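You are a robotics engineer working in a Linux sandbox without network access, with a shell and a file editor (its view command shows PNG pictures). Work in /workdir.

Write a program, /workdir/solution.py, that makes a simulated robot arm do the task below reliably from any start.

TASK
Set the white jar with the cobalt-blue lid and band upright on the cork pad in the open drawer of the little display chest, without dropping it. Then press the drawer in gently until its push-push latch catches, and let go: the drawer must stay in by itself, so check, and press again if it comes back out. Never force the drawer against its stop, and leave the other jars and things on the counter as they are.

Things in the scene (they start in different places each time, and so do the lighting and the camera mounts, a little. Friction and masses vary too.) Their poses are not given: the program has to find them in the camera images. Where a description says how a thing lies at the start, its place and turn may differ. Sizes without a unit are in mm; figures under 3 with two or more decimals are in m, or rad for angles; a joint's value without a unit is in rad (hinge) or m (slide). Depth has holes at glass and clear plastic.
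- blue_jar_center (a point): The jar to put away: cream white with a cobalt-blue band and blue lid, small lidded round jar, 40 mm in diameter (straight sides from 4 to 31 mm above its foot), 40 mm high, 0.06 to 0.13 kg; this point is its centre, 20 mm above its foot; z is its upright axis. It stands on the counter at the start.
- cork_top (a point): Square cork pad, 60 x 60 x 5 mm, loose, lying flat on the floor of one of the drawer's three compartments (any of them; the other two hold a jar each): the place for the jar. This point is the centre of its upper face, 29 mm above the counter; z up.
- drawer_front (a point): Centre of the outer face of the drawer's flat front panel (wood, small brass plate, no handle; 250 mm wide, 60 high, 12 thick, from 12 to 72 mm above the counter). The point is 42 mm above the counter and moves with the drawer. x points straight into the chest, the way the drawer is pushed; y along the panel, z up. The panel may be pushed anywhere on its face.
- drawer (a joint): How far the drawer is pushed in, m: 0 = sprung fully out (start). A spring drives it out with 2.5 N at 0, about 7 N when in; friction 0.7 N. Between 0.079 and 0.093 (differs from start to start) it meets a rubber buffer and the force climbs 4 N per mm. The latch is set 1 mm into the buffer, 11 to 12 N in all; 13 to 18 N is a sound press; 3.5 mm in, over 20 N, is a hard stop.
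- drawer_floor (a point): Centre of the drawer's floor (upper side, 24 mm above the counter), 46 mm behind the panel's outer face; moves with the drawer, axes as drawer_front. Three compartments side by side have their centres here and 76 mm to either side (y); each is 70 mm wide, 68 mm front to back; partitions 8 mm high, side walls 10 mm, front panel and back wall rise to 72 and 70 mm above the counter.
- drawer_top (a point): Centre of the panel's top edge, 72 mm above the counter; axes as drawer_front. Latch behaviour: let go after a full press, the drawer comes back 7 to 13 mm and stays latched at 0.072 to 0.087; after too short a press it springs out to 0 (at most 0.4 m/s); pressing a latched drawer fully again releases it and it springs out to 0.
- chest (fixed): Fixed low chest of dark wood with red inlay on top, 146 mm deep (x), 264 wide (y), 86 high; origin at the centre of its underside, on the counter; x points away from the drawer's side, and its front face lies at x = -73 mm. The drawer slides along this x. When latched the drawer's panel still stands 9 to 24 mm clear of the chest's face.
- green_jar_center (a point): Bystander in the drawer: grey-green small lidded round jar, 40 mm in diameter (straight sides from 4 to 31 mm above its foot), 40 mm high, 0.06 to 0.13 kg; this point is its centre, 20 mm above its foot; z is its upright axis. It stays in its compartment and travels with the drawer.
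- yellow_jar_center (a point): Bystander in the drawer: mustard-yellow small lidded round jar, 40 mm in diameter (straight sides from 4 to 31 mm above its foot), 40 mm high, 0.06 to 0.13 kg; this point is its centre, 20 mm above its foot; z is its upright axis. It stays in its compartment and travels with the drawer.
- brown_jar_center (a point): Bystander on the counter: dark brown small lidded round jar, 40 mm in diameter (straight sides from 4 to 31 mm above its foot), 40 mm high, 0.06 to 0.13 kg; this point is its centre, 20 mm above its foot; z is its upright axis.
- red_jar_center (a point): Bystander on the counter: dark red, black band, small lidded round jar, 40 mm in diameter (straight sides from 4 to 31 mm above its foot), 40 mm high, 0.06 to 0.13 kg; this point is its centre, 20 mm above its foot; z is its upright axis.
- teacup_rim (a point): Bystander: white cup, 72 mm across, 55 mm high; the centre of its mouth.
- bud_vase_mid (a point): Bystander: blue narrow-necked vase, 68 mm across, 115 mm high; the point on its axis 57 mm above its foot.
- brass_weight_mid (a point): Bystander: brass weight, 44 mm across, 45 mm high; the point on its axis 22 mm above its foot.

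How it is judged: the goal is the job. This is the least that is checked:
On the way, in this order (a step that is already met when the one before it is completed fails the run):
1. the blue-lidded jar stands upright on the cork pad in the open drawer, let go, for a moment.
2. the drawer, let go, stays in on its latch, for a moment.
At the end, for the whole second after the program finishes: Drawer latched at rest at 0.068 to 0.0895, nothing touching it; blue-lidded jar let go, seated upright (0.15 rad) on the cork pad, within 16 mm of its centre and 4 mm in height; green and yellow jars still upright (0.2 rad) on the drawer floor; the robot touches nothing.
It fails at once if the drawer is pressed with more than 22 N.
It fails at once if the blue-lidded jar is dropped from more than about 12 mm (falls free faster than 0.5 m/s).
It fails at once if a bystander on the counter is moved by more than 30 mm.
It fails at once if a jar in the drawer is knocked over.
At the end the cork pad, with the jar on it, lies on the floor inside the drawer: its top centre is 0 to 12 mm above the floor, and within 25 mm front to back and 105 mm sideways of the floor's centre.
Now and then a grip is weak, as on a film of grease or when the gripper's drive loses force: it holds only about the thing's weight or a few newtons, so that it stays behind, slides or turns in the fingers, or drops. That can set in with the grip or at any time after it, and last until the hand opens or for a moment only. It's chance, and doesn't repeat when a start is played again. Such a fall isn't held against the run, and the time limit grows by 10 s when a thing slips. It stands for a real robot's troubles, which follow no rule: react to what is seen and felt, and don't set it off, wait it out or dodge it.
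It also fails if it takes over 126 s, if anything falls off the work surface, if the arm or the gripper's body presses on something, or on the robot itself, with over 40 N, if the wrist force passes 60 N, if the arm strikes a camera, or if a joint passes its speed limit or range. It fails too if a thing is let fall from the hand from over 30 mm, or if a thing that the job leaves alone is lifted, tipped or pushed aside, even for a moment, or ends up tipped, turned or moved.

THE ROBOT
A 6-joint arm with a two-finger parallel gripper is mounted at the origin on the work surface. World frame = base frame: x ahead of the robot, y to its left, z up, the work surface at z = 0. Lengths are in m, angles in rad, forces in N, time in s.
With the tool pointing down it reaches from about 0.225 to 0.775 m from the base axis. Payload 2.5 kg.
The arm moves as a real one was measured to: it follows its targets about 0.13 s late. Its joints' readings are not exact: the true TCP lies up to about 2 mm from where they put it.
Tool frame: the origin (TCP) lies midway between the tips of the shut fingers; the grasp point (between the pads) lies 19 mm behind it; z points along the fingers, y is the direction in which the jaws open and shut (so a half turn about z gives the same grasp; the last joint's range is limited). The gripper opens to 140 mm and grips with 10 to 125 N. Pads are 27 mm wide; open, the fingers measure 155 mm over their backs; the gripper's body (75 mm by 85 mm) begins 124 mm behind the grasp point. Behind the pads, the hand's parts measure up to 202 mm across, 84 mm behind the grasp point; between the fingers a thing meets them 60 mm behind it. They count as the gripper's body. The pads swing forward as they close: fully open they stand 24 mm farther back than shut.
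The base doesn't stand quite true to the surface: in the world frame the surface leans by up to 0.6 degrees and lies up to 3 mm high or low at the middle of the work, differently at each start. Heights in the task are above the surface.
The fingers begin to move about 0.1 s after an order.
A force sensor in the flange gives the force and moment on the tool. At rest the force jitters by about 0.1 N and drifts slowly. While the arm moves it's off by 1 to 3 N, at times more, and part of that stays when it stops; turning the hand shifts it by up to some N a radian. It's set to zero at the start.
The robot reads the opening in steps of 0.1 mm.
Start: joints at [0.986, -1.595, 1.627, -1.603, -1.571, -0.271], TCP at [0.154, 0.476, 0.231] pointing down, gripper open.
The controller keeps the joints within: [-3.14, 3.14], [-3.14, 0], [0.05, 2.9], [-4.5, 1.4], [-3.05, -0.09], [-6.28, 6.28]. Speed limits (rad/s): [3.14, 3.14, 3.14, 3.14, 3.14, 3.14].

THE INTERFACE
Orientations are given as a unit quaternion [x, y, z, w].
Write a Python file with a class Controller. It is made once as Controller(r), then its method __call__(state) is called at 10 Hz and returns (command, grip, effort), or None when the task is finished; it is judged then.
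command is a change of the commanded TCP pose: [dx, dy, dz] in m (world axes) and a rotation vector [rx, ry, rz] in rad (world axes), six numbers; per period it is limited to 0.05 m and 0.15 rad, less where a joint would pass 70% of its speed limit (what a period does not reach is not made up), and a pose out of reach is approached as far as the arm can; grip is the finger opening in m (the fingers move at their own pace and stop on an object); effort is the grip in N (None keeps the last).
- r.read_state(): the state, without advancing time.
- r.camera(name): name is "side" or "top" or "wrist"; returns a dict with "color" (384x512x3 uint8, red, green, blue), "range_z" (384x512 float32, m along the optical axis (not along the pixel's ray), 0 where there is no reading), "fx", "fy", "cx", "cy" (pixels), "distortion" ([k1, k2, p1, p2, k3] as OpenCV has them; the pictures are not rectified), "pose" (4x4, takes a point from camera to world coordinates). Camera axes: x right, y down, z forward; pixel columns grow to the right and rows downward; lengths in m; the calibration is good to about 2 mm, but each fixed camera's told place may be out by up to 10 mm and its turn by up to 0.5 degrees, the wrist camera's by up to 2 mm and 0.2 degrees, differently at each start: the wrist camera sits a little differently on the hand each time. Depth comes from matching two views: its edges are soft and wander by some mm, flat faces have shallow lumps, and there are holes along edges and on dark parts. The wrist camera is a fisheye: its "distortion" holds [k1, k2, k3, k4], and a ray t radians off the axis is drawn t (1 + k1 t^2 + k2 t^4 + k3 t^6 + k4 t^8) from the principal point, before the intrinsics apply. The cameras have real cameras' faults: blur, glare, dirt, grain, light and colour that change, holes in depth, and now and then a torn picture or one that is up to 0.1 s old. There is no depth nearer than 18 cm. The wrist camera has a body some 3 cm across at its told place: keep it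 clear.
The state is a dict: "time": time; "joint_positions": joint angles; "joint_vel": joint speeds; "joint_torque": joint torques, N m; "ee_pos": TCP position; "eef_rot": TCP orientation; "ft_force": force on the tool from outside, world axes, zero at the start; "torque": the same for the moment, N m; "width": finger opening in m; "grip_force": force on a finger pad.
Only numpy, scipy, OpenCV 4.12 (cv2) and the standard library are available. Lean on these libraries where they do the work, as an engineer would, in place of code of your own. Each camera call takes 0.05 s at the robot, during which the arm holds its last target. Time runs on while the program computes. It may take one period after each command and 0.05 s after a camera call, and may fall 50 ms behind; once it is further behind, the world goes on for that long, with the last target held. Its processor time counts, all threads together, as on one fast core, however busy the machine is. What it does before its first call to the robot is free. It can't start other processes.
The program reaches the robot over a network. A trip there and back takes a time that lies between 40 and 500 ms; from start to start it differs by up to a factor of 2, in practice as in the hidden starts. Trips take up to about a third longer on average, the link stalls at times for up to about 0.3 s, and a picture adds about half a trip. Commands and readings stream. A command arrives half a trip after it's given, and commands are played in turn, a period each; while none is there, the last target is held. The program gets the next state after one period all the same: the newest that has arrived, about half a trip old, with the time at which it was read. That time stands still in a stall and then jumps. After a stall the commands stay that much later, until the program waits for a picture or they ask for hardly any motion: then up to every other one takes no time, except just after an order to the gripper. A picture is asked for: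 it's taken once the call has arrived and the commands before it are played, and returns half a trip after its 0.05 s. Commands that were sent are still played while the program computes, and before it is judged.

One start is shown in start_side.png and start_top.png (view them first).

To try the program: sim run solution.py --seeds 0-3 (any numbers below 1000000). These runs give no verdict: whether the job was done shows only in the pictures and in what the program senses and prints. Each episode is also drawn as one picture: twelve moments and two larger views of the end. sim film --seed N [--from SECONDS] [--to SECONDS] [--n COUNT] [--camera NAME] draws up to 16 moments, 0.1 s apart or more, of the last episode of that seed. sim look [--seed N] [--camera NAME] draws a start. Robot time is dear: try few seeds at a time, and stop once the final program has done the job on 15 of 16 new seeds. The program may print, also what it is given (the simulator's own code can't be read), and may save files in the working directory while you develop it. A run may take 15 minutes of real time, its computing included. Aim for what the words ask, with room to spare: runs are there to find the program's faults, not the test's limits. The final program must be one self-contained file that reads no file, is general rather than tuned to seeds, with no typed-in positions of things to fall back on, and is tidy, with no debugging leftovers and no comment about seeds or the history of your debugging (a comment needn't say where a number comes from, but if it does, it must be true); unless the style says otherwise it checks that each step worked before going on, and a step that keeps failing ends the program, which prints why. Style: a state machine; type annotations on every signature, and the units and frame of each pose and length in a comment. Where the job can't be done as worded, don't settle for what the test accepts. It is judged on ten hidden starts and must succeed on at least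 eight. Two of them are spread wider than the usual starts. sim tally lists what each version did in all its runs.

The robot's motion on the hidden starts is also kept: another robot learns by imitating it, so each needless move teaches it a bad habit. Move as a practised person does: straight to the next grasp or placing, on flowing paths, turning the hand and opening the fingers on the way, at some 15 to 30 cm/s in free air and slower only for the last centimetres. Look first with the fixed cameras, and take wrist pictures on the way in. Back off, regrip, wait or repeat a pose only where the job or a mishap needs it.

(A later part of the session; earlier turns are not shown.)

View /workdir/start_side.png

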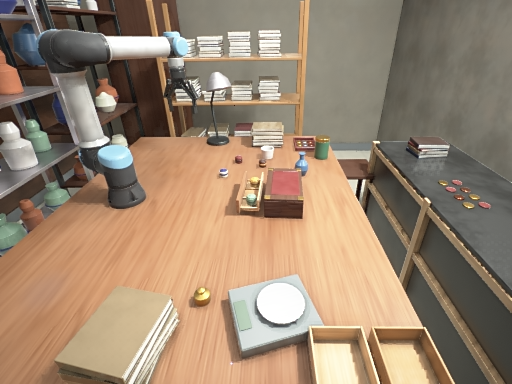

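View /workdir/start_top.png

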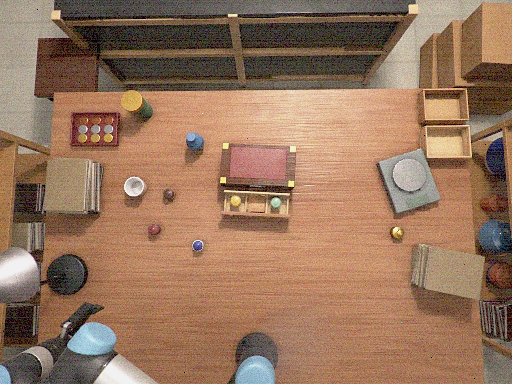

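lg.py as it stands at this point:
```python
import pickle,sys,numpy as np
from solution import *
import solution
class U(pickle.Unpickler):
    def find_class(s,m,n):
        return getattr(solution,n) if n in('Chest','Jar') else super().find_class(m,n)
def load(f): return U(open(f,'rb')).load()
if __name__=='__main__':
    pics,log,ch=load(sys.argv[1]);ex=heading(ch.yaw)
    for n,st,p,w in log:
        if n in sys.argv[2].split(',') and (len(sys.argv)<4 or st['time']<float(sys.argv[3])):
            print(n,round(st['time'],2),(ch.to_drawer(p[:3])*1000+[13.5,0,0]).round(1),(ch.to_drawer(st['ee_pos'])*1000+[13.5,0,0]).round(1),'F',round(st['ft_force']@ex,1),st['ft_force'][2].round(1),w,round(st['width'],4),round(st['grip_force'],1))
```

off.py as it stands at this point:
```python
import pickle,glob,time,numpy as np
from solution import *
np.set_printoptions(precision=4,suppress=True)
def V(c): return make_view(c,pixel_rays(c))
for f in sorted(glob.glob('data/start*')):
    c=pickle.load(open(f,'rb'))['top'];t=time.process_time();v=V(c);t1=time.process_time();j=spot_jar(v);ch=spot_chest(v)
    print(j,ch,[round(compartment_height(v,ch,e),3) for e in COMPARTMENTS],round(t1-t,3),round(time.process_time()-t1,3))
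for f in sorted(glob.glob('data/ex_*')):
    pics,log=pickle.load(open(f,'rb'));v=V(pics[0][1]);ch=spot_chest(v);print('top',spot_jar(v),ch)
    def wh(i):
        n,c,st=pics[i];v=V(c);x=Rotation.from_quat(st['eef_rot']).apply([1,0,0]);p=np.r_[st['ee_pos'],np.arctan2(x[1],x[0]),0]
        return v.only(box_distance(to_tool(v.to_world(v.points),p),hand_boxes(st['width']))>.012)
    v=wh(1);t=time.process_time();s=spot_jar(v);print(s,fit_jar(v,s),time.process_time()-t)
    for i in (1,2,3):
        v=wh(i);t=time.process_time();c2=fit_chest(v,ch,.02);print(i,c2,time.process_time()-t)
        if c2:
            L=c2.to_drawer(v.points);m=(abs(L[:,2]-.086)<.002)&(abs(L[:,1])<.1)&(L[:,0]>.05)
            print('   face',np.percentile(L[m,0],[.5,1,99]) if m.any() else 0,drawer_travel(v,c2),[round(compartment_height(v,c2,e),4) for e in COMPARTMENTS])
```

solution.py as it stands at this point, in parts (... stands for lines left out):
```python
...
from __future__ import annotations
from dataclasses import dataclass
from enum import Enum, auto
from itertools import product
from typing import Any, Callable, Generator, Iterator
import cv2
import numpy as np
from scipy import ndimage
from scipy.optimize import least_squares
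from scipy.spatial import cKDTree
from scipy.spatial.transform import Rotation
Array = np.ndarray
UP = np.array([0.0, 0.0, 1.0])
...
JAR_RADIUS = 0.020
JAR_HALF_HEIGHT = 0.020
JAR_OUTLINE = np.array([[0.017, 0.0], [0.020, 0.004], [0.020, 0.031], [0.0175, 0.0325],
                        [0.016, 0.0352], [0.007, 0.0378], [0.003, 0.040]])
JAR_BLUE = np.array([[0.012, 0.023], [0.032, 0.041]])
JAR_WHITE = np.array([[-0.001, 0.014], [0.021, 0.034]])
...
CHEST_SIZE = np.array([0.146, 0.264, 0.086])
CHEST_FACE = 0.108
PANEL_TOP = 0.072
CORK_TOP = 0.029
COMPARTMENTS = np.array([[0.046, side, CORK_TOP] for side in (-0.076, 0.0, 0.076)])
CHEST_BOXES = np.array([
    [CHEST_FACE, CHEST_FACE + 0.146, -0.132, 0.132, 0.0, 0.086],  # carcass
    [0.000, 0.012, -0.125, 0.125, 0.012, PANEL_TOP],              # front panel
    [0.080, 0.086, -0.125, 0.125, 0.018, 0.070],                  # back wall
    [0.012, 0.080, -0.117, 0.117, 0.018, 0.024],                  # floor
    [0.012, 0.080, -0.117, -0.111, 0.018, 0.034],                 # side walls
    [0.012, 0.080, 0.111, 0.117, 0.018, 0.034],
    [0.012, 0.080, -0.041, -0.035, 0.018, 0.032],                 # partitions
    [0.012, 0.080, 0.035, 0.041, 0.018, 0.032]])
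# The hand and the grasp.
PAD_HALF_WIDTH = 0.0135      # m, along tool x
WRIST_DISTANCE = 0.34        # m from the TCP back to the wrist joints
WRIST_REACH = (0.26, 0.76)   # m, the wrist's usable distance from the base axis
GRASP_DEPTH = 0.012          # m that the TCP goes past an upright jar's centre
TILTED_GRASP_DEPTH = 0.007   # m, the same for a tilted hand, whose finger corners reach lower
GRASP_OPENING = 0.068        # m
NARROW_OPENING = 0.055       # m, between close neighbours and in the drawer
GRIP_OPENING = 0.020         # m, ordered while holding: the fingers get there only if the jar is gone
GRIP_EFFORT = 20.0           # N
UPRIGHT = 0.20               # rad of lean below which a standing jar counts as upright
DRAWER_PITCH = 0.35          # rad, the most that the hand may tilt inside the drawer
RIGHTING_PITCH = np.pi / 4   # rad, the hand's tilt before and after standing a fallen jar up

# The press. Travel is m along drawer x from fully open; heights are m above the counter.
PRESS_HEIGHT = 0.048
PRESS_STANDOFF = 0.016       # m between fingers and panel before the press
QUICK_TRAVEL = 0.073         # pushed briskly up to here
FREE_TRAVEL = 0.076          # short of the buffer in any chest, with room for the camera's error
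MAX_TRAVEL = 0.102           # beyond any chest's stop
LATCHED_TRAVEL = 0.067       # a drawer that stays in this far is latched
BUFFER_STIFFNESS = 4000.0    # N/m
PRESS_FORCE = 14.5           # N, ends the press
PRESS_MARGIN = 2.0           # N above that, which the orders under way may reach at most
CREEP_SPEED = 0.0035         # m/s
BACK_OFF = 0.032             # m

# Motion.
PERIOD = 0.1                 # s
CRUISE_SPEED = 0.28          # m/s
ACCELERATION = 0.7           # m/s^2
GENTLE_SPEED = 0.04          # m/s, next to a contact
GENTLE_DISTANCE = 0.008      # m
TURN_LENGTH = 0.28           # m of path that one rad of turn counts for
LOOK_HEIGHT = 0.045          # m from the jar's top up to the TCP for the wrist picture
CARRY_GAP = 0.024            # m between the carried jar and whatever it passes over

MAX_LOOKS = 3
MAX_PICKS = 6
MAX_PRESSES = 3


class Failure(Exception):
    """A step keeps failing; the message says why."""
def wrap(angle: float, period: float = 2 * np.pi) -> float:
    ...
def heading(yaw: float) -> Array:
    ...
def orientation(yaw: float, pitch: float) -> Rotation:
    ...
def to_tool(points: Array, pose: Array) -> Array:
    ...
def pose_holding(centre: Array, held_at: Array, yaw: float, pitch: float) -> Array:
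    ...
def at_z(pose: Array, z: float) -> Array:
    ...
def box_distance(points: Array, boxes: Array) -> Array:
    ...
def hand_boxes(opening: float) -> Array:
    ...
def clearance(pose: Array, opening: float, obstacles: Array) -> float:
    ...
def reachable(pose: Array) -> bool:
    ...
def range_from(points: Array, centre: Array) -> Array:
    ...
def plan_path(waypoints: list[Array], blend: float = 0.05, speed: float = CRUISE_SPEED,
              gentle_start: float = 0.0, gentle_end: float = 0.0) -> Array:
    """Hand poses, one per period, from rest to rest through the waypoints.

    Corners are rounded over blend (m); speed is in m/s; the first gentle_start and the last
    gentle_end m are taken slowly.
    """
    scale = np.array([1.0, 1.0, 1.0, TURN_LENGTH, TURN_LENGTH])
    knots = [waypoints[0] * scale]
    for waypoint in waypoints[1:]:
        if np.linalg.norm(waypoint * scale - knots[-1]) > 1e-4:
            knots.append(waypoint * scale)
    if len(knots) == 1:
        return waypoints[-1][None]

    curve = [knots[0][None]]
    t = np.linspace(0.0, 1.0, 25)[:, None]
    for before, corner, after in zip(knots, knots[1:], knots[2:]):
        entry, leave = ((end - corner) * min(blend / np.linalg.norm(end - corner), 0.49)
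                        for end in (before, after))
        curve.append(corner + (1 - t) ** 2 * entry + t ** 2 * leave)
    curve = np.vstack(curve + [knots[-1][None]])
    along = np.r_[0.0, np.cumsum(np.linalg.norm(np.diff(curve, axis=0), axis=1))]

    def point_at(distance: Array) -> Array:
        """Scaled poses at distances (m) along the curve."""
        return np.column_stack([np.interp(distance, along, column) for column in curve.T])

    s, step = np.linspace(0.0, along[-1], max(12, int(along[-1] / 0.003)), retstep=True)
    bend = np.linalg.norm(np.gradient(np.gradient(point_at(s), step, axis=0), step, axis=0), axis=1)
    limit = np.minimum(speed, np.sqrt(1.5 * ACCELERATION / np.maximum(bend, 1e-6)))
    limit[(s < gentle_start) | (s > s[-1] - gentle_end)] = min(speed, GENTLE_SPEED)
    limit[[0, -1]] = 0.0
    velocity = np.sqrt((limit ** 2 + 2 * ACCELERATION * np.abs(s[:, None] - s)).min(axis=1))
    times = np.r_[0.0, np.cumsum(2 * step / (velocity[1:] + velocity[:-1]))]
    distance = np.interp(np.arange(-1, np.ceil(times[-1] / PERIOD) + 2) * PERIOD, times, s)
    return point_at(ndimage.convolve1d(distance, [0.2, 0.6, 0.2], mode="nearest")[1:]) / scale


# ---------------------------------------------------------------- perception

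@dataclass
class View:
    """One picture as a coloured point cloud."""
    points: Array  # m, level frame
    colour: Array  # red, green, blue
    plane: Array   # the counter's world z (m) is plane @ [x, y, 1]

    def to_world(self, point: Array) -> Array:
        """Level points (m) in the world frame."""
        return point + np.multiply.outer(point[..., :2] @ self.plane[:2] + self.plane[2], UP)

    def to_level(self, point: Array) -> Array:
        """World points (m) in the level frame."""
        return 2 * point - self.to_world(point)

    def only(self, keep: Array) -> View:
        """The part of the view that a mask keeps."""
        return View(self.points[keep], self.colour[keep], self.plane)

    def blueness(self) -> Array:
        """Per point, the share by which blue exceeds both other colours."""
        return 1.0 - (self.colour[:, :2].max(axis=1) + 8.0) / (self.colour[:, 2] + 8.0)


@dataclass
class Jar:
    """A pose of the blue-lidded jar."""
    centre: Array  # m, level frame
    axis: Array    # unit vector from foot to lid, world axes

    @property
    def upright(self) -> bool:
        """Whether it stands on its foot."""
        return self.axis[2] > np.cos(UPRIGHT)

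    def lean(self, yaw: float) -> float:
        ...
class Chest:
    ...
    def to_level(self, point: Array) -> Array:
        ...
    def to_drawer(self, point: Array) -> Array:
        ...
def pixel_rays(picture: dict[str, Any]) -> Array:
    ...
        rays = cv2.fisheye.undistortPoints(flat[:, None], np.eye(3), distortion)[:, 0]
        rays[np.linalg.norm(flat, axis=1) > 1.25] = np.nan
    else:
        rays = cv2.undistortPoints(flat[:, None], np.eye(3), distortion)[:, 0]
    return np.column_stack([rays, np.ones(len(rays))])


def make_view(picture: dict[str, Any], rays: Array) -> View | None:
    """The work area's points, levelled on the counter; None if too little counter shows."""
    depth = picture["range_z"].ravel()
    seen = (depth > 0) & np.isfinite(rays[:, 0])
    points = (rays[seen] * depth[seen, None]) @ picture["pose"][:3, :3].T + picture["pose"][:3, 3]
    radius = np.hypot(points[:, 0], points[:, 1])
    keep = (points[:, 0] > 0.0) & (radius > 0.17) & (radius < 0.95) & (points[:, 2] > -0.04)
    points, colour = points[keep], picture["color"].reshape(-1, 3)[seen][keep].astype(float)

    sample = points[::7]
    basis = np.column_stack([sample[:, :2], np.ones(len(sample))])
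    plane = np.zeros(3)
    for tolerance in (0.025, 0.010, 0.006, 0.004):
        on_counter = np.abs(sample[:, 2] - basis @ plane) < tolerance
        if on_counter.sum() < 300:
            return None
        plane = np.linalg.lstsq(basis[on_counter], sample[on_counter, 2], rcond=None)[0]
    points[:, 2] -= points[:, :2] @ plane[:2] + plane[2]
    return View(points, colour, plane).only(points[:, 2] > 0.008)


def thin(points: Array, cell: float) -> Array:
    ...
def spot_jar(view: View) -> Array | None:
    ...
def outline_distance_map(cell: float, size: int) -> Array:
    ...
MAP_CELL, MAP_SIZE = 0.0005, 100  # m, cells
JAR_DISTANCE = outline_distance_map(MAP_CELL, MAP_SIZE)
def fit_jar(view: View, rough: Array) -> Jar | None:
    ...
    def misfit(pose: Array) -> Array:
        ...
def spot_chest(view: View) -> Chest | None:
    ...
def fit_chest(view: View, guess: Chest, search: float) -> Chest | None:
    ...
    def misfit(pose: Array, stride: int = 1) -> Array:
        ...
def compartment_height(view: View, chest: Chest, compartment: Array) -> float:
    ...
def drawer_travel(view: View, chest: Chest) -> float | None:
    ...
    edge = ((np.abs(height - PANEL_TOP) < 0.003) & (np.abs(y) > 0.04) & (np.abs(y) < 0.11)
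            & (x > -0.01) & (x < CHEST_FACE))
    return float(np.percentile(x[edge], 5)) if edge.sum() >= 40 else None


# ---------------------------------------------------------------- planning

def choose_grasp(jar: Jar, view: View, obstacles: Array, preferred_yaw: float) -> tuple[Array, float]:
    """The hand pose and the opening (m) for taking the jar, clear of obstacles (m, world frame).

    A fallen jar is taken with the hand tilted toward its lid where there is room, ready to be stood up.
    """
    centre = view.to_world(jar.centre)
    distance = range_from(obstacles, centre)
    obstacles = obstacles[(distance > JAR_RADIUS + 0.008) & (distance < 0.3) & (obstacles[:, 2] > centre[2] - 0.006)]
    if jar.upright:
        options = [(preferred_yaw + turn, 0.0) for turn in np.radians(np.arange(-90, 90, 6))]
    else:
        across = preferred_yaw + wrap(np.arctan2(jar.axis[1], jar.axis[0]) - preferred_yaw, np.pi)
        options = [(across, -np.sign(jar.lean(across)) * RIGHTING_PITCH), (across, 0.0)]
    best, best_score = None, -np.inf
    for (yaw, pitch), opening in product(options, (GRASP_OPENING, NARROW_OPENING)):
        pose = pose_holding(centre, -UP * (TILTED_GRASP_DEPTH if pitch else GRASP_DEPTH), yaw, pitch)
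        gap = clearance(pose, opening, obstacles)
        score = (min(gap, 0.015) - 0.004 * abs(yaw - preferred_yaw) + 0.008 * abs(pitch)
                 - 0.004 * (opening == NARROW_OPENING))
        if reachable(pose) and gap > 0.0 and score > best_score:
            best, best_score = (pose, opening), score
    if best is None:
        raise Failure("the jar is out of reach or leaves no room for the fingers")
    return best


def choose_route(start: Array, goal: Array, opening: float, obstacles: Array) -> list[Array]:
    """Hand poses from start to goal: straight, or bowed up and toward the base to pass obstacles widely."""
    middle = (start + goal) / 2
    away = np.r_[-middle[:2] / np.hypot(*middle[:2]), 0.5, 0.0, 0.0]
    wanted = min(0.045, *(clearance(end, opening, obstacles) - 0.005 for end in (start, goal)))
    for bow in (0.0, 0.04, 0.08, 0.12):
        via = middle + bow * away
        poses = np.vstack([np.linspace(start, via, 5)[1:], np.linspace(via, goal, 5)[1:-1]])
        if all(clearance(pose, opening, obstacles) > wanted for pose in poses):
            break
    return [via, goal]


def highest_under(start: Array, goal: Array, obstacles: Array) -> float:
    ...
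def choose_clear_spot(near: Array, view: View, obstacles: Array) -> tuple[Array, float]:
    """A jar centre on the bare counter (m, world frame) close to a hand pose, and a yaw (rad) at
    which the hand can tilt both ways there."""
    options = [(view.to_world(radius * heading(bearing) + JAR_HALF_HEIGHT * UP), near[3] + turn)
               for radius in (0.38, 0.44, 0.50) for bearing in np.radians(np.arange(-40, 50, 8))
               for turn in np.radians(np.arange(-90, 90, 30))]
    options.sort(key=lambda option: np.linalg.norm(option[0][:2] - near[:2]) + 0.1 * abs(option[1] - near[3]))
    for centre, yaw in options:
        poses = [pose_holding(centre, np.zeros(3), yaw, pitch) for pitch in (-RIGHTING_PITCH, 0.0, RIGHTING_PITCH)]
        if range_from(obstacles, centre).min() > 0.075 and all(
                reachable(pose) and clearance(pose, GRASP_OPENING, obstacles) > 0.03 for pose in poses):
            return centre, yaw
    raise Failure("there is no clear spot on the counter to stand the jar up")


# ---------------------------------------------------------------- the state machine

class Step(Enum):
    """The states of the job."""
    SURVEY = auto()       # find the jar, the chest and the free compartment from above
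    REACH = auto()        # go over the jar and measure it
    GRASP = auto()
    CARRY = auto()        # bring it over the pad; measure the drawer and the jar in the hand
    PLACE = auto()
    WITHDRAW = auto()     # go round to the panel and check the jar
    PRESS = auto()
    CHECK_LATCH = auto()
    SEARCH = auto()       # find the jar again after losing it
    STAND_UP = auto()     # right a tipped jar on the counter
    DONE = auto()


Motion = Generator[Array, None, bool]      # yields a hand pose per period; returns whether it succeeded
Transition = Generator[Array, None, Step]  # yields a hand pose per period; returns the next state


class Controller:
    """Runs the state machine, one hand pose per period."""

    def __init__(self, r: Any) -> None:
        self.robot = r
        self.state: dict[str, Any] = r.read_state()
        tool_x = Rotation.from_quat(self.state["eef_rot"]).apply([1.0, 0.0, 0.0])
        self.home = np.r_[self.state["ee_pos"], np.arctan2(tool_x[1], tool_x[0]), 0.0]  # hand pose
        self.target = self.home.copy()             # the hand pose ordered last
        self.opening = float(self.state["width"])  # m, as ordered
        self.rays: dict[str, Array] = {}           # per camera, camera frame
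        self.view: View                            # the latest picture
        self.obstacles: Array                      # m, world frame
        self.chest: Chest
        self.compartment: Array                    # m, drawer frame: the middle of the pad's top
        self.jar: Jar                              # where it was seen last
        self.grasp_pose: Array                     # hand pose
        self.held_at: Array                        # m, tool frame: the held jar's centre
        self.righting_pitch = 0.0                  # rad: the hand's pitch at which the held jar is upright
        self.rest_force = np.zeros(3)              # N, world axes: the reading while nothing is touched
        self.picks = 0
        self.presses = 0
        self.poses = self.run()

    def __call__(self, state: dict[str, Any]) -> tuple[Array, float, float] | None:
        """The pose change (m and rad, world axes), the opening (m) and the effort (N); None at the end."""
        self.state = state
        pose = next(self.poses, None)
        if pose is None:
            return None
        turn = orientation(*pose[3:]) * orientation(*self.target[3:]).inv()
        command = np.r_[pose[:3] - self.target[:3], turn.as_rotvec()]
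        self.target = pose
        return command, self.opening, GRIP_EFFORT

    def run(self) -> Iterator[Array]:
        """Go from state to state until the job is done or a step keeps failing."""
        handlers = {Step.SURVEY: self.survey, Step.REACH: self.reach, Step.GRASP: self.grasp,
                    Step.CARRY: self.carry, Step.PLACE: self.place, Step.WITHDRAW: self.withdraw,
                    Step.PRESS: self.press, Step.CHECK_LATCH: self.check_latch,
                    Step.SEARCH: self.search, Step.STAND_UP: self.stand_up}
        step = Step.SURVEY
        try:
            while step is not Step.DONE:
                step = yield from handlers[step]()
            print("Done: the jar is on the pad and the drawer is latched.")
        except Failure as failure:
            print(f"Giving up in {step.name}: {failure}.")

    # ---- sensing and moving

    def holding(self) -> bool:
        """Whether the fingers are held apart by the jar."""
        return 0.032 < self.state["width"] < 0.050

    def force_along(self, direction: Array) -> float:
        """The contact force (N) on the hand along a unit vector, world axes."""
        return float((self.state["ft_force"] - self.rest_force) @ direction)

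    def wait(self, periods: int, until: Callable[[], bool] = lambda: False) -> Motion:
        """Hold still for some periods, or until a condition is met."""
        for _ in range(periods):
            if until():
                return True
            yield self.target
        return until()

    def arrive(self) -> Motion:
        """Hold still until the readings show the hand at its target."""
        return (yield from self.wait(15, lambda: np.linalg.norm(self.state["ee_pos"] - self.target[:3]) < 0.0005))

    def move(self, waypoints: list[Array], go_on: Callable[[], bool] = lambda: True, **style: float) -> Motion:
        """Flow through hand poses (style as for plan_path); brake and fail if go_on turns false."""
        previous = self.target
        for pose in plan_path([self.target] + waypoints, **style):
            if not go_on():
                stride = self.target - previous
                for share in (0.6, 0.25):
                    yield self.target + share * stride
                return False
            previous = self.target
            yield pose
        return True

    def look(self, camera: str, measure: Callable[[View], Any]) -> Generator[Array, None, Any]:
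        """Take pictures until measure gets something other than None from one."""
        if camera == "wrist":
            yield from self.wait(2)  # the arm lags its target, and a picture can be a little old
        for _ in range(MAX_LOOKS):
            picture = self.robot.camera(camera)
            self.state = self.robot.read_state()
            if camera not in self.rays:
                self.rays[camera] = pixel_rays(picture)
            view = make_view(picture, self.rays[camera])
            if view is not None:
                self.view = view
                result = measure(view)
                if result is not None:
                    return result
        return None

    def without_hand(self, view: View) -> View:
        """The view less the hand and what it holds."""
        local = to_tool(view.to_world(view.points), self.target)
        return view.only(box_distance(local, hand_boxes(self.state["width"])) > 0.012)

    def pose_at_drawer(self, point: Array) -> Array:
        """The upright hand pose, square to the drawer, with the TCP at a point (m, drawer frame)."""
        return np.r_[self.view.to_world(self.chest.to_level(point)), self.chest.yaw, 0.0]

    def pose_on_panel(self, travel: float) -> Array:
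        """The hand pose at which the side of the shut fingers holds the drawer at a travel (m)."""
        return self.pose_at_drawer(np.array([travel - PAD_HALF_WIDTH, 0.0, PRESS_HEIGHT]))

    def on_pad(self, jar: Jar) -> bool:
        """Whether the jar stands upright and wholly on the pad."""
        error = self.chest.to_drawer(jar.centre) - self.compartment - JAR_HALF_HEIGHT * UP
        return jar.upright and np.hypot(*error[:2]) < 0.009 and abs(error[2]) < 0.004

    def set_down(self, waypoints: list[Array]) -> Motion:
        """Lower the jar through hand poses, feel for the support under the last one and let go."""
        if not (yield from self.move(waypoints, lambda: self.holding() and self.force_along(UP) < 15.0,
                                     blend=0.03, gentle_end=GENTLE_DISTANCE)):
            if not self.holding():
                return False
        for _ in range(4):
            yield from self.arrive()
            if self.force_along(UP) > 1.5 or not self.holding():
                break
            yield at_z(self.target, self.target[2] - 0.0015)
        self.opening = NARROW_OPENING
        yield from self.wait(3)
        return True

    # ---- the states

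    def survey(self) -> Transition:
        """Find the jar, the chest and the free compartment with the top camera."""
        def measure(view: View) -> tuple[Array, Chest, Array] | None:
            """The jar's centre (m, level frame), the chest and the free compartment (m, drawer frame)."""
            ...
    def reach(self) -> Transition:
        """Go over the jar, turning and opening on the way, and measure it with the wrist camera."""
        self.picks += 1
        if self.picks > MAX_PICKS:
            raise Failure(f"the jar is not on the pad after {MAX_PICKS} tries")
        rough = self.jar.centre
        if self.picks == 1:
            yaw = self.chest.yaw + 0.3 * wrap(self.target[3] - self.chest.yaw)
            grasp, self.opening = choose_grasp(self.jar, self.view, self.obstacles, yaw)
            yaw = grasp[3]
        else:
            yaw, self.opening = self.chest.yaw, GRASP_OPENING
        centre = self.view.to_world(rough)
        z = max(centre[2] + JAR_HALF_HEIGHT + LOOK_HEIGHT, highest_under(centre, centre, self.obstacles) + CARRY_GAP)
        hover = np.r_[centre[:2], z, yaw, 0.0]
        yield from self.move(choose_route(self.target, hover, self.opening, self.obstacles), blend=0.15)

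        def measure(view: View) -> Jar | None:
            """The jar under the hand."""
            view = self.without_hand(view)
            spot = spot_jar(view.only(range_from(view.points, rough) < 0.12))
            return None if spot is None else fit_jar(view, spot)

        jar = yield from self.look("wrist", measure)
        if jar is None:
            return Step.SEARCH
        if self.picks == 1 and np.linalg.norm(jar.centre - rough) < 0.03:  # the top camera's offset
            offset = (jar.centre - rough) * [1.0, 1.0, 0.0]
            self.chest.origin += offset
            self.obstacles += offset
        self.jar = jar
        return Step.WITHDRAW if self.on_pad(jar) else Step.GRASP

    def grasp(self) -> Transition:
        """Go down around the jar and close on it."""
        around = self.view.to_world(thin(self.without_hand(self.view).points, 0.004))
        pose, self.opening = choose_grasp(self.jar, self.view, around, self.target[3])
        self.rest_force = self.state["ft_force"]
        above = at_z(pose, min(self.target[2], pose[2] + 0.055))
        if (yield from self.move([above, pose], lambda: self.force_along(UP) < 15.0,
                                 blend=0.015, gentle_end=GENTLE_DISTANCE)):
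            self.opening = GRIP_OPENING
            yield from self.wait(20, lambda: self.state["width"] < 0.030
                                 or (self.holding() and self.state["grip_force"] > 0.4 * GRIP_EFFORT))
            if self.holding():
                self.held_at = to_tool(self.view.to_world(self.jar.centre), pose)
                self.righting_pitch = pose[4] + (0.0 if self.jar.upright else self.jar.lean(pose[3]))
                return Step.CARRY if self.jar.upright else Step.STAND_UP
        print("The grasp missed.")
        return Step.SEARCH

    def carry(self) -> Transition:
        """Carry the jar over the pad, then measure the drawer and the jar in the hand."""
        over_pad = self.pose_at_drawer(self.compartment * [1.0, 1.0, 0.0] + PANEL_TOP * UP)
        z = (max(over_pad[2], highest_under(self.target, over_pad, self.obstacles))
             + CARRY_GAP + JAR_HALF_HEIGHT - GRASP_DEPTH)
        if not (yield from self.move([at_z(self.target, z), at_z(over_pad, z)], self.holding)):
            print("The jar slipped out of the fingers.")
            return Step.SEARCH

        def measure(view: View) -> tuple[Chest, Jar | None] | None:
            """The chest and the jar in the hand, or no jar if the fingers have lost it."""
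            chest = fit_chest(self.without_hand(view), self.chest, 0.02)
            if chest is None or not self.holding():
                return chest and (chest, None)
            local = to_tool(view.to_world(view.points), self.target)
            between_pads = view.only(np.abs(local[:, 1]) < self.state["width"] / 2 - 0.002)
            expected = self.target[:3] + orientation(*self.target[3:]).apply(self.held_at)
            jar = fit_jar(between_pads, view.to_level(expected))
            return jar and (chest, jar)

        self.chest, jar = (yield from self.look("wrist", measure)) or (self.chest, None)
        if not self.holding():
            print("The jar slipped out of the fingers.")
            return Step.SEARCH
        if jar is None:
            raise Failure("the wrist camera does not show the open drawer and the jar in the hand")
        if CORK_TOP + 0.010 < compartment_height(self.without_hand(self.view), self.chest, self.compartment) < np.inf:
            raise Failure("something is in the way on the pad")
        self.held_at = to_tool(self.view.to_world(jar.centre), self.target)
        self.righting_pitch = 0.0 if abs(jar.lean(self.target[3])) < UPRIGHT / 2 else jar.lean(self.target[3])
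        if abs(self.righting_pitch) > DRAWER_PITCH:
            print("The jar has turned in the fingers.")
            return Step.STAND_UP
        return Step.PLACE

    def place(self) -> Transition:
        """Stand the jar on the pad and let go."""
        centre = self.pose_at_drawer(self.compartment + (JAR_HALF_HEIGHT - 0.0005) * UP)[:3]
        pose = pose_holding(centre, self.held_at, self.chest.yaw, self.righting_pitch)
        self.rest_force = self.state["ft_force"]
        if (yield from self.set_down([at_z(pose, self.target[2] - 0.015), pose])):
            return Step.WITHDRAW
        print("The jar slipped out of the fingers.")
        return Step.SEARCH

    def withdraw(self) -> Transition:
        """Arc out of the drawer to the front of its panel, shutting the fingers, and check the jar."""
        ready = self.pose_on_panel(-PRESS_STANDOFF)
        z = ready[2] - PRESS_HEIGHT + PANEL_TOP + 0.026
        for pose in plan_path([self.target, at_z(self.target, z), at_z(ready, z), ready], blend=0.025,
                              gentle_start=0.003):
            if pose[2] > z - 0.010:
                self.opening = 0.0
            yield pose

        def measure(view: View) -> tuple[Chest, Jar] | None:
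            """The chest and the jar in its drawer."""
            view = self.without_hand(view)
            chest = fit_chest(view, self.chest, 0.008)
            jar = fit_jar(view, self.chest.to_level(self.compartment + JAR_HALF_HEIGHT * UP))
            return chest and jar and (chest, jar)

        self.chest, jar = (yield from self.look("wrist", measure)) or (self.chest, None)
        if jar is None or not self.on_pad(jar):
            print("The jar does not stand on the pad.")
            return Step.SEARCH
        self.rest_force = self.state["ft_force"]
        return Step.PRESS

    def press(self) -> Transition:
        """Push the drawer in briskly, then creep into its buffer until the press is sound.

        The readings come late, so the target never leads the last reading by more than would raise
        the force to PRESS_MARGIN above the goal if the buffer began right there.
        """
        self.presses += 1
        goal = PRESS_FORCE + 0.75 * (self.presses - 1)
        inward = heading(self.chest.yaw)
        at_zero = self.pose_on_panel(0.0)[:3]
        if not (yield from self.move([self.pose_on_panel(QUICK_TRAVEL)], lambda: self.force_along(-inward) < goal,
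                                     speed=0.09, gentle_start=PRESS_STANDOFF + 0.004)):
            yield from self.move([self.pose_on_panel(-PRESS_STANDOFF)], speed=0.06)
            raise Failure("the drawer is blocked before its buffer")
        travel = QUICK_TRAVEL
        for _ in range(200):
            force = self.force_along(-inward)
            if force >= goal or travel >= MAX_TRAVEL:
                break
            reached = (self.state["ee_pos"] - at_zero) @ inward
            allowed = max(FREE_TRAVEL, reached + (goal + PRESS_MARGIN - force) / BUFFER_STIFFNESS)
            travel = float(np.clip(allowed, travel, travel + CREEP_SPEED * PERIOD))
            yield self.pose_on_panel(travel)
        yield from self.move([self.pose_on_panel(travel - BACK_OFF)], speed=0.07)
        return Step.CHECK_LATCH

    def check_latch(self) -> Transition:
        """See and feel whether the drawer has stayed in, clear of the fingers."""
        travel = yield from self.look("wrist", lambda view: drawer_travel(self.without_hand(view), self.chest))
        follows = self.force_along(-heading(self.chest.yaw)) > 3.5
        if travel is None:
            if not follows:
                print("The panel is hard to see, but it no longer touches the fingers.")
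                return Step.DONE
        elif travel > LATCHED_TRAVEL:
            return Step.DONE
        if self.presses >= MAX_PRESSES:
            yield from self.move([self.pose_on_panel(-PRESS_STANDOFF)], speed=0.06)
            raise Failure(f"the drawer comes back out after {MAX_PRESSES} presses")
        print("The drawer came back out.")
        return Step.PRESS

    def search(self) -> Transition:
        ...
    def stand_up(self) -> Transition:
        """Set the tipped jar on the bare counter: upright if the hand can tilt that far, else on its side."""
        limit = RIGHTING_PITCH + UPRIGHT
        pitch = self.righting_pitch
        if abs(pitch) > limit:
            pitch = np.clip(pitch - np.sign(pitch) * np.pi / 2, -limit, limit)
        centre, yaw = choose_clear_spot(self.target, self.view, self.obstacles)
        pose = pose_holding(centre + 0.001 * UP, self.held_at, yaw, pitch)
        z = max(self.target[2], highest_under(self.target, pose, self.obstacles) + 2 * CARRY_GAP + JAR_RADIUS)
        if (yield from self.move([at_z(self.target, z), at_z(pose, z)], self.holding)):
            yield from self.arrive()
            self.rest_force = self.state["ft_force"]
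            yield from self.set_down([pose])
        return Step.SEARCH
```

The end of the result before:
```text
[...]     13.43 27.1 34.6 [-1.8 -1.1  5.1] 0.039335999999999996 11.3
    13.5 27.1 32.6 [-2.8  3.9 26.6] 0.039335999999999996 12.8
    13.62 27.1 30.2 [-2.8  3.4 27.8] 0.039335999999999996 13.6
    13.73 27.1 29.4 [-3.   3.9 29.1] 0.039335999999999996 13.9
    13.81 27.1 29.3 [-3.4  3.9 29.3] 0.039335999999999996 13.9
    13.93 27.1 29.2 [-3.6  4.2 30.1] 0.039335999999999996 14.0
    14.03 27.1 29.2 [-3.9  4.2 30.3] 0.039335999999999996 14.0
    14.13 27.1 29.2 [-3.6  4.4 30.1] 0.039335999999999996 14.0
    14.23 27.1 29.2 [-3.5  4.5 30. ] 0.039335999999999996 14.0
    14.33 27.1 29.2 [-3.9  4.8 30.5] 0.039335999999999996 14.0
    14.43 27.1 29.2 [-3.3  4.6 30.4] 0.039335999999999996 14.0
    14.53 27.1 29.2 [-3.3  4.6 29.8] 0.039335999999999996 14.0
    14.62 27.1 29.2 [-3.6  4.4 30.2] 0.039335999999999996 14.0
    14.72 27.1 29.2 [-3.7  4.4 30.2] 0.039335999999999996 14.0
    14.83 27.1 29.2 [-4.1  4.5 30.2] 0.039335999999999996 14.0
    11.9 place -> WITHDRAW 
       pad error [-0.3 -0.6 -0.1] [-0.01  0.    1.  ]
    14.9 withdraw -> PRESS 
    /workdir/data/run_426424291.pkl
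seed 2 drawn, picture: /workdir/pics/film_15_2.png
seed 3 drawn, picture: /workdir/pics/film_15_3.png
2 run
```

```bash
cd /workdir; cp pics/part_0_3.png failed3.png; sim film --seed 3 --from 11.6 --to 12.7 --n 12 --camera wrist; ls -t pics | head -3; python3 -c "
import cv2,numpy as np,glob,os
for f in ['failed3.png',max(glob.glob('pics/part*'),key=os.path.getmtime)]:
  b=cv2.imread(f).astype(float);o=[]
  for i in range(12):
    t=b[225*(i//4)+110:225*(i//4)+128,300*(i%4)+142:300*(i%4)+158];w=np.clip(t[...,0]-t[...,1]-12,0,25)
    o.append((float((w.sum(1)@np.arange(18)/w.sum()).round(2)),int((w>10).sum())))
  print(f,o)
"
cat > pl.py <<'E'
from lg import *
import glob
np.set_printoptions(precision=4,suppress=True)
for f in sorted(glob.glob('data/run_*')):
    pics,log,ch=load(f);print(f)
    for n,c,st in pics[1:]:
        v=make_view(c,pixel_rays(c));L=ch.to_drawer(v.points)
        fl=(abs(L[:,0]-.046)<.028)&(abs(L[:,1])<.108)&(L[:,2]<.027)&(L[:,2]>.018)
        top=(abs(L[:,0]-.16)<.04)&(abs(L[:,1])<.1)
        print('  ',round(st['time'],1),v.plane,'z at drawer',v.to_world(ch.to_level(COMPARTMENTS[1]))[2].round(4),'floor',np.median(L[fl,2]).round(4) if fl.any() else 0,'top',np.median(L[top,2]).round(4) if top.any() else 0)
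E
python3 pl.py
```

```text
picture: /workdir/pics/part_1_3.png
part_1_3.png
film_15_3.png
film_15_2.png
failed3.png [(8.41, 23), (8.41, 23), (8.4, 23), (8.41, 23), (8.42, 22), (8.44, 22), (8.43, 22), (8.35, 23), (8.36, 23), (8.37, 23), (8.44, 21), (8.43, 21)]
pics/part_1_3.png [(8.69, 25), (8.71, 24), (8.7, 25), (8.68, 25), (8.71, 24), (8.7, 24), (8.71, 25), (8.71, 24), (8.69, 25), (8.71, 24), (8.7, 24), (8.71, 24)]
data/run_426424291.pkl
   3.9 [ 0.0113  0.0072 -0.0094] z at drawer 0.0242 floor 0.0245 top 0.0869
   11.9 [ 0.0122  0.0029 -0.0083] z at drawer 0.0265 floor 0.024 top 0.0869
   17.6 [ 0.0118  0.0019 -0.008 ] z at drawer 0.0268 floor 0.0239 top 0.0086
data/run_578757247.pkl
   4.0 [ 0.0057  0.0077 -0.002 ] z at drawer 0.0288 floor 0.0243 top 0.0865
   11.8 [ 0.005   0.004  -0.0018] z at drawer 0.0291 floor 0.0239 top 0.0865
   18.1 [ 0.0049  0.0036 -0.0018] z at drawer 0.0291 floor 0.0238 top 0.0091
   41.8 [ 0.005   0.0039 -0.002 ] z at drawer 0.0289 floor 0.0198 top 0.0858
data/run_623073298.pkl
   3.9 [ 0.0113  0.0072 -0.0094] z at drawer 0.0241 floor 0.0246 top 0.0869
   11.9 [ 0.0122  0.0029 -0.0083] z at drawer 0.0265 floor 0.0241 top 0.087
   17.6 [ 0.0118  0.0018 -0.008 ] z at drawer 0.0268 floor 0.024 top 0.0087
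data/run_876723886.pkl
   3.7 [-0.0061  0.0022  0.0033] z at drawer 0.0286 floor 0.0243 top 0.0869
   11.1 [-0.0058 -0.0009  0.0037] z at drawer 0.0294 floor 0.024 top 0.0869
   15.5 [-0.0057 -0.0012  0.0039] z at drawer 0.0297 floor 0.0239 top 0.0093
   39.0 [-0.0058 -0.001   0.0039] z at drawer 0.0296 floor 0.0198 top 0.086
data/run_987321207.pkl
   4.0 [ 0.0058  0.0077 -0.0021] z at drawer 0.0289 floor 0.0242 top 0.0865
   10.5 [ 0.005   0.004  -0.0018] z at drawer 0.0291 floor 0.0239 top 0.0865
   16.0 [ 0.0049  0.0037 -0.0018] z at drawer 0.0291 floor 0.0238 top 0.009
```

```bash
cd /workdir; cat > ed.py <<'E'
s=open('solution.py').read()
def rep(a,b):
    global s
    assert s.count(a)==1,(s.count(a),a)
    s=s.replace(a,b)
rep("NARROW_OPENING = 0.055 ","NARROW_OPENING = 0.053 ")
rep("GRIP_EFFORT = 20.0           # N\n","GRIP_EFFORT = 10.0           # N; light, so that a jar which meets its support early slides in the fingers\n")
rep("UPRIGHT = 0.20               # rad of lean below which a standing jar counts as upright\n",
"UPRIGHT = 0.10               # rad of lean that counts as none\nFALLEN = 0.45                # rad of lean beyond which the jar no longer stands on its foot\n")
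rep("""BUFFER_STIFFNESS = 4000.0    # N/m
PRESS_FORCE = 14.5           # N, ends the press
PRESS_MARGIN = 2.0           # N above that, which the orders under way may reach at most
CREEP_SPEED = 0.0035         # m/s
""","""SPRING_FORCE = 7.0           # N, spring and friction just short of FREE_TRAVEL
BUFFER_STIFFNESS = 3000.0    # N/m of TCP reading: the buffer and the fingers together
ARM_STIFFNESS = 13000.0      # N/m between the target and the TCP reading
SIDE_RELIEF = 5e-6           # m per period that the target yields to each N across the push
PRESS_FORCE = 13.8           # N, ends the press
PRESS_MARGIN = 2.4           # N above that, which the orders under way may reach at most
CREEP_SPEED = 0.0042         # m/s
""")
rep('''    @property
    def upright(self) -> bool:
        """Whether it stands on its foot."""
        return self.axis[2] > np.cos(UPRIGHT)
''','''    @property
    def tilt(self) -> float:
        """The angle (rad) between its axis and the vertical."""
        return float(np.arccos(np.clip(self.axis[2], -1.0, 1.0)))
''')
rep('''def make_view(picture: dict[str, Any], rays: Array) -> View | None:
    """The work area's points, levelled on the counter; None if too little counter shows."""
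    depth = picture["range_z"].ravel()
    seen = (depth > 0) & np.isfinite(rays[:, 0])
''','''def make_view(picture: dict[str, Any], rays: Array) -> View | None:
    """The work area's points, levelled on the counter; None if too little counter shows."""
    depth = picture["range_z"].ravel()
    jump = cv2.morphologyEx(picture["range_z"], cv2.MORPH_GRADIENT, np.ones((3, 3), np.uint8)).ravel()
    seen = (depth > 0) & (jump < 0.08 * depth) & np.isfinite(rays[:, 0])  # soft edges float in mid-air
''')
a=s.index("def choose_grasp");b=s.index("def choose_route")
s=s[:a]+'''def choose_grasp(jar: Jar, view: View, obstacles: Array, preferred_yaw: float, room: float) -> tuple[Array, float]:
    """The hand pose and the opening (m) for taking the jar, turning no more than it takes to keep
    room (m) from obstacles (m, world frame).

    A fallen jar is best taken across its body with the hand tilted toward its lid, ready to be stood up.
    """
    centre = view.to_world(jar.centre)
    distance = range_from(obstacles, centre)
    obstacles = obstacles[(distance > JAR_RADIUS + 0.008) & (distance < 0.3) & (obstacles[:, 2] > centre[2] - 0.006)]
    options = [(preferred_yaw + turn, 0.0, -0.003 * abs(turn)) for turn in np.radians(np.arange(-90, 90, 6))]
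    if jar.tilt > FALLEN:
        along = preferred_yaw + wrap(np.arctan2(jar.axis[1], jar.axis[0]) - preferred_yaw, np.pi)
        options += [(along, 0.0, 0.5 * room), (along, -np.sign(jar.lean(along)) * RIGHTING_PITCH, room)]
    best, best_score = None, -np.inf
    for (yaw, pitch, merit), opening in product(options, (GRASP_OPENING, NARROW_OPENING)):
        pose = pose_holding(centre, -UP * (TILTED_GRASP_DEPTH if pitch else GRASP_DEPTH), yaw, pitch)
        gap = clearance(pose, opening, obstacles)
        score = min(gap, room) + merit - 0.002 * (opening == NARROW_OPENING)
        if reachable(pose) and gap > 0.001 and score > best_score:
            best, best_score = (pose, opening), score
    if best is None:
        raise Failure("the jar is out of reach or leaves no room for the fingers")
    return best


'''+s[b:]
rep('''    def arrive(self) -> Motion:
        """Hold still until the readings show the hand at its target."""
        return (yield from self.wait(15, lambda: np.linalg.norm(self.state["ee_pos"] - self.target[:3]) < 0.0005))
''','''    def arrived(self) -> bool:
        """Whether the readings show the hand at its target."""
        return bool(np.linalg.norm(self.state["ee_pos"] - self.target[:3]) < 0.0002)
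''')
rep("return jar.upright and np.hypot(*error[:2]) < 0.009","return jar.tilt < UPRIGHT and np.hypot(*error[:2]) < 0.007")
a=s.index("        if not (yield from self.move(waypoints, lambda");b=s.index("    # ---- the states")
s=s[:a]+'''        def supported() -> bool:
            """Whether something carries the jar, or it is gone."""
            return self.force_along(UP) > 2.5 or not self.holding()

        self.rest_force = self.state["ft_force"]
        if (yield from self.move(waypoints, lambda: self.holding() and self.force_along(UP) < BUMP_FORCE,
                                 blend=0.03, gentle_end=GENTLE_DISTANCE)):
            for _ in range(6):
                yield from self.wait(15, lambda: supported() or self.arrived())
                if supported():
                    break
                yield at_z(self.target, self.target[2] - 0.0008)
        if not self.holding():
            return False
        self.opening = NARROW_OPENING
        yield from self.wait(3)
        return True

'''+s[b:]
rep("MAX_LOOKS = 3","BUMP_FORCE = 12.0            # N, stops a descent\n\nMAX_LOOKS = 3")
s=s.replace("passes over\n\nBUMP","passes over\nBUMP")
rep("self.obstacles, yaw)","self.obstacles, yaw, 0.018)")
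rep("around, self.target[3])","around, self.target[3], 0.008)")
rep("self.force_along(UP) < 15.0","self.force_along(UP) < BUMP_FORCE")
rep('''                self.righting_pitch = pose[4] + (0.0 if self.jar.upright else self.jar.lean(pose[3]))
                return Step.CARRY if self.jar.upright else Step.STAND_UP
''','''                if self.jar.tilt < FALLEN:
                    return Step.CARRY
                by_its_ends = abs(self.jar.axis @ heading(pose[3] + np.pi / 2)) > 0.2
                self.righting_pitch = np.pi / 2 if by_its_ends else pose[4] + self.jar.lean(pose[3])
                return Step.STAND_UP
''')
rep("< UPRIGHT / 2 else","< UPRIGHT else")
rep('''        self.rest_force = self.state["ft_force"]
        if (yield from self.set_down([at_z''','''        if (yield from self.set_down([at_z''')
rep("(JAR_HALF_HEIGHT - 0.0005) * UP","(JAR_HALF_HEIGHT - 0.0006) * UP")
rep("z = ready[2] - PRESS_HEIGHT + PANEL_TOP + 0.026","z = max(self.target[2], ready[2] - PRESS_HEIGHT + PANEL_TOP + 0.026)")
a=s.index("        self.presses += 1");b=s.index("    def check_latch")
s=s[:a]+'''        self.presses += 1
        goal = PRESS_FORCE + 0.75 * (self.presses - 1)
        cap = goal + PRESS_MARGIN
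        inward = heading(self.chest.yaw)
        at_zero = self.pose_on_panel(0.0)[:3]
        if not (yield from self.move([self.pose_on_panel(QUICK_TRAVEL)], lambda: self.force_along(-inward) < goal,
                                     speed=0.09, gentle_start=PRESS_STANDOFF + 0.004)):
            yield from self.move([self.pose_on_panel(-PRESS_STANDOFF)], speed=0.06)
            raise Failure("the drawer is blocked before its buffer")
        travel, give, spring = QUICK_TRAVEL, np.zeros(5), [SPRING_FORCE]
        for _ in range(120):
            reached = (self.state["ee_pos"] - at_zero) @ inward
            force = self.force_along(-inward)
            if QUICK_TRAVEL - 0.003 < reached < FREE_TRAVEL - 0.001:
                spring.append(force)  # the known spring force shows how far the sensor has drifted
            force -= np.clip(np.median(spring) - SPRING_FORCE, -3.0, 3.0)
            if force >= goal or travel >= MAX_TRAVEL:
                break
            allowed = max(FREE_TRAVEL, reached + cap / ARM_STIFFNESS + (cap - force) / BUFFER_STIFFNESS)
            travel = float(np.clip(allowed, travel, travel + CREEP_SPEED * PERIOD))
            contact = self.state["ft_force"] - self.rest_force
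            give[:3] += SIDE_RELIEF * (contact - (contact @ inward) * inward)
            yield self.pose_on_panel(travel) + give
        yield from self.move([self.pose_on_panel(travel - BACK_OFF) + give], speed=0.07)
        return Step.CHECK_LATCH

'''+s[b:]
rep('''        if travel is None:
            if not follows:
                print("The panel is hard to see, but it no longer touches the fingers.")
                return Step.DONE
        elif travel > LATCHED_TRAVEL:
            return Step.DONE
''','''        if not follows and (travel is None or travel > LATCHED_TRAVEL):
            return Step.DONE
''')
rep("limit = RIGHTING_PITCH + UPRIGHT","limit = RIGHTING_PITCH + 2 * UPRIGHT")
rep('''            yield from self.arrive()
            self.rest_force = self.state["ft_force"]
''','''            yield from self.wait(15, self.arrived)
''')
rep('''        """Lower the jar through hand poses, feel for the support under the last one and let go."""
''','''        """Lower the jar through hand poses, feel for the support under the last one and let go.

        Fails if the jar leaves the fingers first.
        """
''')
open('solution.py','w').write(s)
E
python3 ed.py; OMP_NUM_THREADS=1 python3 off.py; cat > t4.py <<'E'
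_dt=drawer_travel
def drawer_travel(v,c):
    t=_dt(v,c); print('   travel',t); return t
E
cat solution.py devtail.py t4.py > dev.py; sim run dev.py --seeds 3-6
```

```text
[0.4291 0.4346 0.0212] Chest(origin=array([ 0.4814, -0.2079,  0.    ]), yaw=np.float64(0.05796055110534759)) [0.055, 0.051, 0.03] 0.037 0.018
[0.468  0.3055 0.0208] Chest(origin=array([ 0.4223, -0.0865,  0.    ]), yaw=np.float64(-0.037844850670570196)) [0.054, 0.031, 0.046] 0.029 0.016
[0.4887 0.3918 0.0211] Chest(origin=array([ 0.5291, -0.0275,  0.    ]), yaw=np.float64(0.26720696968206914)) [0.055, 0.029, 0.056] 0.029 0.016
[0.4998 0.1965 0.0198] Chest(origin=array([ 0.4421, -0.0765,  0.    ]), yaw=np.float64(0.23049610964841039)) [0.05, 0.031, 0.052] 0.027 0.017
[0.551  0.2664 0.0234] Chest(origin=array([ 0.4656, -0.1739,  0.    ]), yaw=np.float64(-0.09023149299935618)) [0.055, 0.031, 0.055] 0.028 0.017
[0.569  0.3161 0.0217] Chest(origin=array([ 0.4459, -0.3291,  0.    ]), yaw=np.float64(0.19169538388358287)) [0.056, 0.031, 0.054] 0.026 0.016
top [0.468  0.3055 0.0208] Chest(origin=array([ 0.4223, -0.0865,  0.    ]), yaw=np.float64(-0.037844850670570196))
[0.4588 0.3059 0.0198] Jar(centre=array([0.4572, 0.3054, 0.0197]), axis=array([-0.0096,  0.0058,  0.9999])) 0.052400800000000025
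1 Chest(origin=array([ 0.4137, -0.0918,  0.    ]), yaw=-0.024886448175248807) 0.054173742000000025
   face [0.1118 0.1128 0.2458] 0.004915619376877062 [0.0482, 0.0292, 0.0529]
2 Chest(origin=array([ 0.4135, -0.093 ,  0.    ]), yaw=-0.026604507304065116) 0.06379927899999993
   face [0.1107 0.1113 0.2484] 0.005898173864127927 [0.0589, 0.0292, 0.0584]
3 Chest(origin=array([ 0.4131, -0.0924,  0.    ]), yaw=-0.026409710894157952) 0.04562614499999995
   face 0 0.001698520295256861 [0.0591, 0.029, 0.0588]
top [0.4887 0.3918 0.0211] Chest(origin=array([ 0.5291, -0.0275,  0.    ]), yaw=np.float64(0.26720696968206914))
[0.4964 0.3825 0.0204] Jar(centre=array([0.4939, 0.3823, 0.02  ]), axis=array([-0.0229,  0.0211,  0.9995])) 0.05713007399999981
1 Chest(origin=array([ 0.5346, -0.0411,  0.    ]), yaw=0.27162914084747974) 0.04243622200000008
   face [0.1121 0.113  0.2468] 0.005895837520150327 [0.0517, 0.0292, 0.0482]
2 Chest(origin=array([ 0.5341, -0.0414,  0.    ]), yaw=0.27251425175785665) 0.060804937000000114
   face [0.1108 0.1119 0.2499] 0.004132459484362032 [0.0589, 0.0292, 0.0593]
3 Chest(origin=array([ 0.534 , -0.0409,  0.    ]), yaw=0.27241642014547096) 0.04542806500000007
   face 0 0.0021987317254859627 [0.0597, 0.0292, 0.0597]
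top [0.4291 0.4346 0.0212] Chest(origin=array([ 0.4814, -0.2079,  0.    ]), yaw=np.float64(0.05796055110534759))
[0.4304 0.4445 0.0202] Jar(centre=array([0.4289, 0.4439, 0.0199]), axis=array([-0.0025, -0.0037,  1.    ])) 0.06047680699999991
1 Chest(origin=array([ 0.4812, -0.2002,  0.    ]), yaw=0.04952148600799656) 0.045491235000000074
   face [0.1112 0.1112 0.1322] None [inf, 0.0479, 0.0294]
2 Chest(origin=array([ 0.4793, -0.2004,  0.    ]), yaw=0.049772726155530536) 0.05146985900000001
   face [0.1104 0.1111 0.2493] 0.004860547460724457 [0.0594, 0.0599, 0.0293]
3 Chest(origin=array([ 0.4795, -0.2002,  0.    ]), yaw=0.047520962160181465) 0.05551892299999994
   face 0 0.001995585344556502 [0.0598, 0.06, 0.0293]
seed 3: ran (23.92 s, 0.54 s of it while the program computed)
  peaks (forces smoothed over 0.04 s; joint_speed as a share of its limit): {'wrist_N': 16.55, 'joint_speed': 0.18}
  printed:
    0.0 survey -> REACH 
    0.5 reach -> GRASP [0.4288 0.4438 0.0199] [0.01 0.   1.  ] yaw 0.42
    3.9 grasp -> CARRY held [  0.   0. -12.] pitch 0.00 w 0.0393 f 10.9
    6.0 carry -> PLACE held [ -0.2   0.  -12.1] pitch 0.00 w 0.0393 f 10.8
    10.2 place -> WITHDRAW 
       pad error [ 0.1 -0.  -0.2] [-0.   -0.01  1.  ]
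    12.3 withdraw -> PRESS 
    15.0 press -> CHECK_LATCH 
       travel 0.07617507081848648
    21.3 check_latch -> DONE 
    Done: the jar is on the pad and the drawer is latched.
    /workdir/data/run_114427365.pkl
seed 4: ran (24.45 s, 0.58 s of it while the program computed)
  peaks (forces smoothed over 0.04 s; joint_speed as a share of its limit): {'wrist_N': 16.48, 'joint_speed': 0.19}
  printed:
    0.0 survey -> REACH 
    0.6 reach -> GRASP [0.5049 0.1965 0.0198] [ 0.01 -0.01  1.  ] yaw 0.54
    4.4 grasp -> CARRY held [  0.   0. -12.] pitch 0.00 w 0.0395 f 11.1
    6.4 carry -> PLACE held [ -0.2   0.  -11.9] pitch 0.00 w 0.0395 f 11.0
    9.5 place -> WITHDRAW 
       pad error [ 0.3 -0.3 -0.2] [-0.    0.01  1.  ]
    11.6 withdraw -> PRESS 
    14.2 press -> CHECK_LATCH 
       travel 0.08279908693329638
    21.8 check_latch -> DONE 
    Done: the jar is on the pad and the drawer is latched.
    /workdir/data/run_567257329.pkl
seed 5: ran (25.72 s, 0.49 s of it while the program computed)
  peaks (forces smoothed over 0.04 s; joint_speed as a share of its limit): {'wrist_N': 16.65, 'joint_speed': 0.17}
  printed:
    0.0 survey -> REACH 
    0.5 reach -> GRASP [0.5515 0.2687 0.0196] [-0.04 -0.02  1.  ] yaw 0.31
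    4.1 grasp -> CARRY held [  0.   0. -12.] pitch 0.00 w 0.0390 f 12.2
    6.1 carry -> PLACE held [ -0.4   0.4 -11.9] pitch 0.00 w 0.0390 f 12.0
    9.7 place -> WITHDRAW 
       pad error [ 0.4 -0.4 -0.3] [-0.01 -0.    1.  ]
    12.1 withdraw -> PRESS 
    14.6 press -> CHECK_LATCH 
       travel 0.08851159346762819
    23.2 check_latch -> DONE 
    Done: the jar is on the pad and the drawer is latched.
    /workdir/data/run_879891358.pkl
seed 6: ran (25.86 s, 0.53 s of it while the program computed)
  peaks (forces smoothed over 0.04 s; joint_speed as a share of its limit): {'wrist_N': 15.08, 'joint_speed': 0.18}
  printed:
    0.0 survey -> REACH 
    0.4 reach -> GRASP [0.5759 0.3207 0.0198] [-0.01 -0.    1.  ] yaw 0.51
    3.9 grasp -> CARRY held [  0.   0. -12.] pitch 0.00 w 0.0393 f 10.9
    5.9 carry -> PLACE held [ -0.5   0.5 -11.8] pitch 0.00 w 0.0393 f 10.8
    10.1 place -> WITHDRAW 
       pad error [ 0.5 -0.5 -0.3] [-0.   -0.01  1.  ]
    12.2 withdraw -> PRESS 
    14.5 press -> CHECK_LATCH 
       travel 0.08891747315674856
    23.5 check_latch -> DONE 
    Done: the jar is on the pad and the drawer is latched.
    /workdir/data/run_355393948.pkl
seed 3 drawn, picture: /workdir/pics/film_19_3.png
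seed 4 drawn, picture: /workdir/pics/film_19_4.png
seed 5 drawn, picture: /workdir/pics/film_19_5.png
seed 6 drawn, picture: /workdir/pics/film_19_6.png
4 run
```

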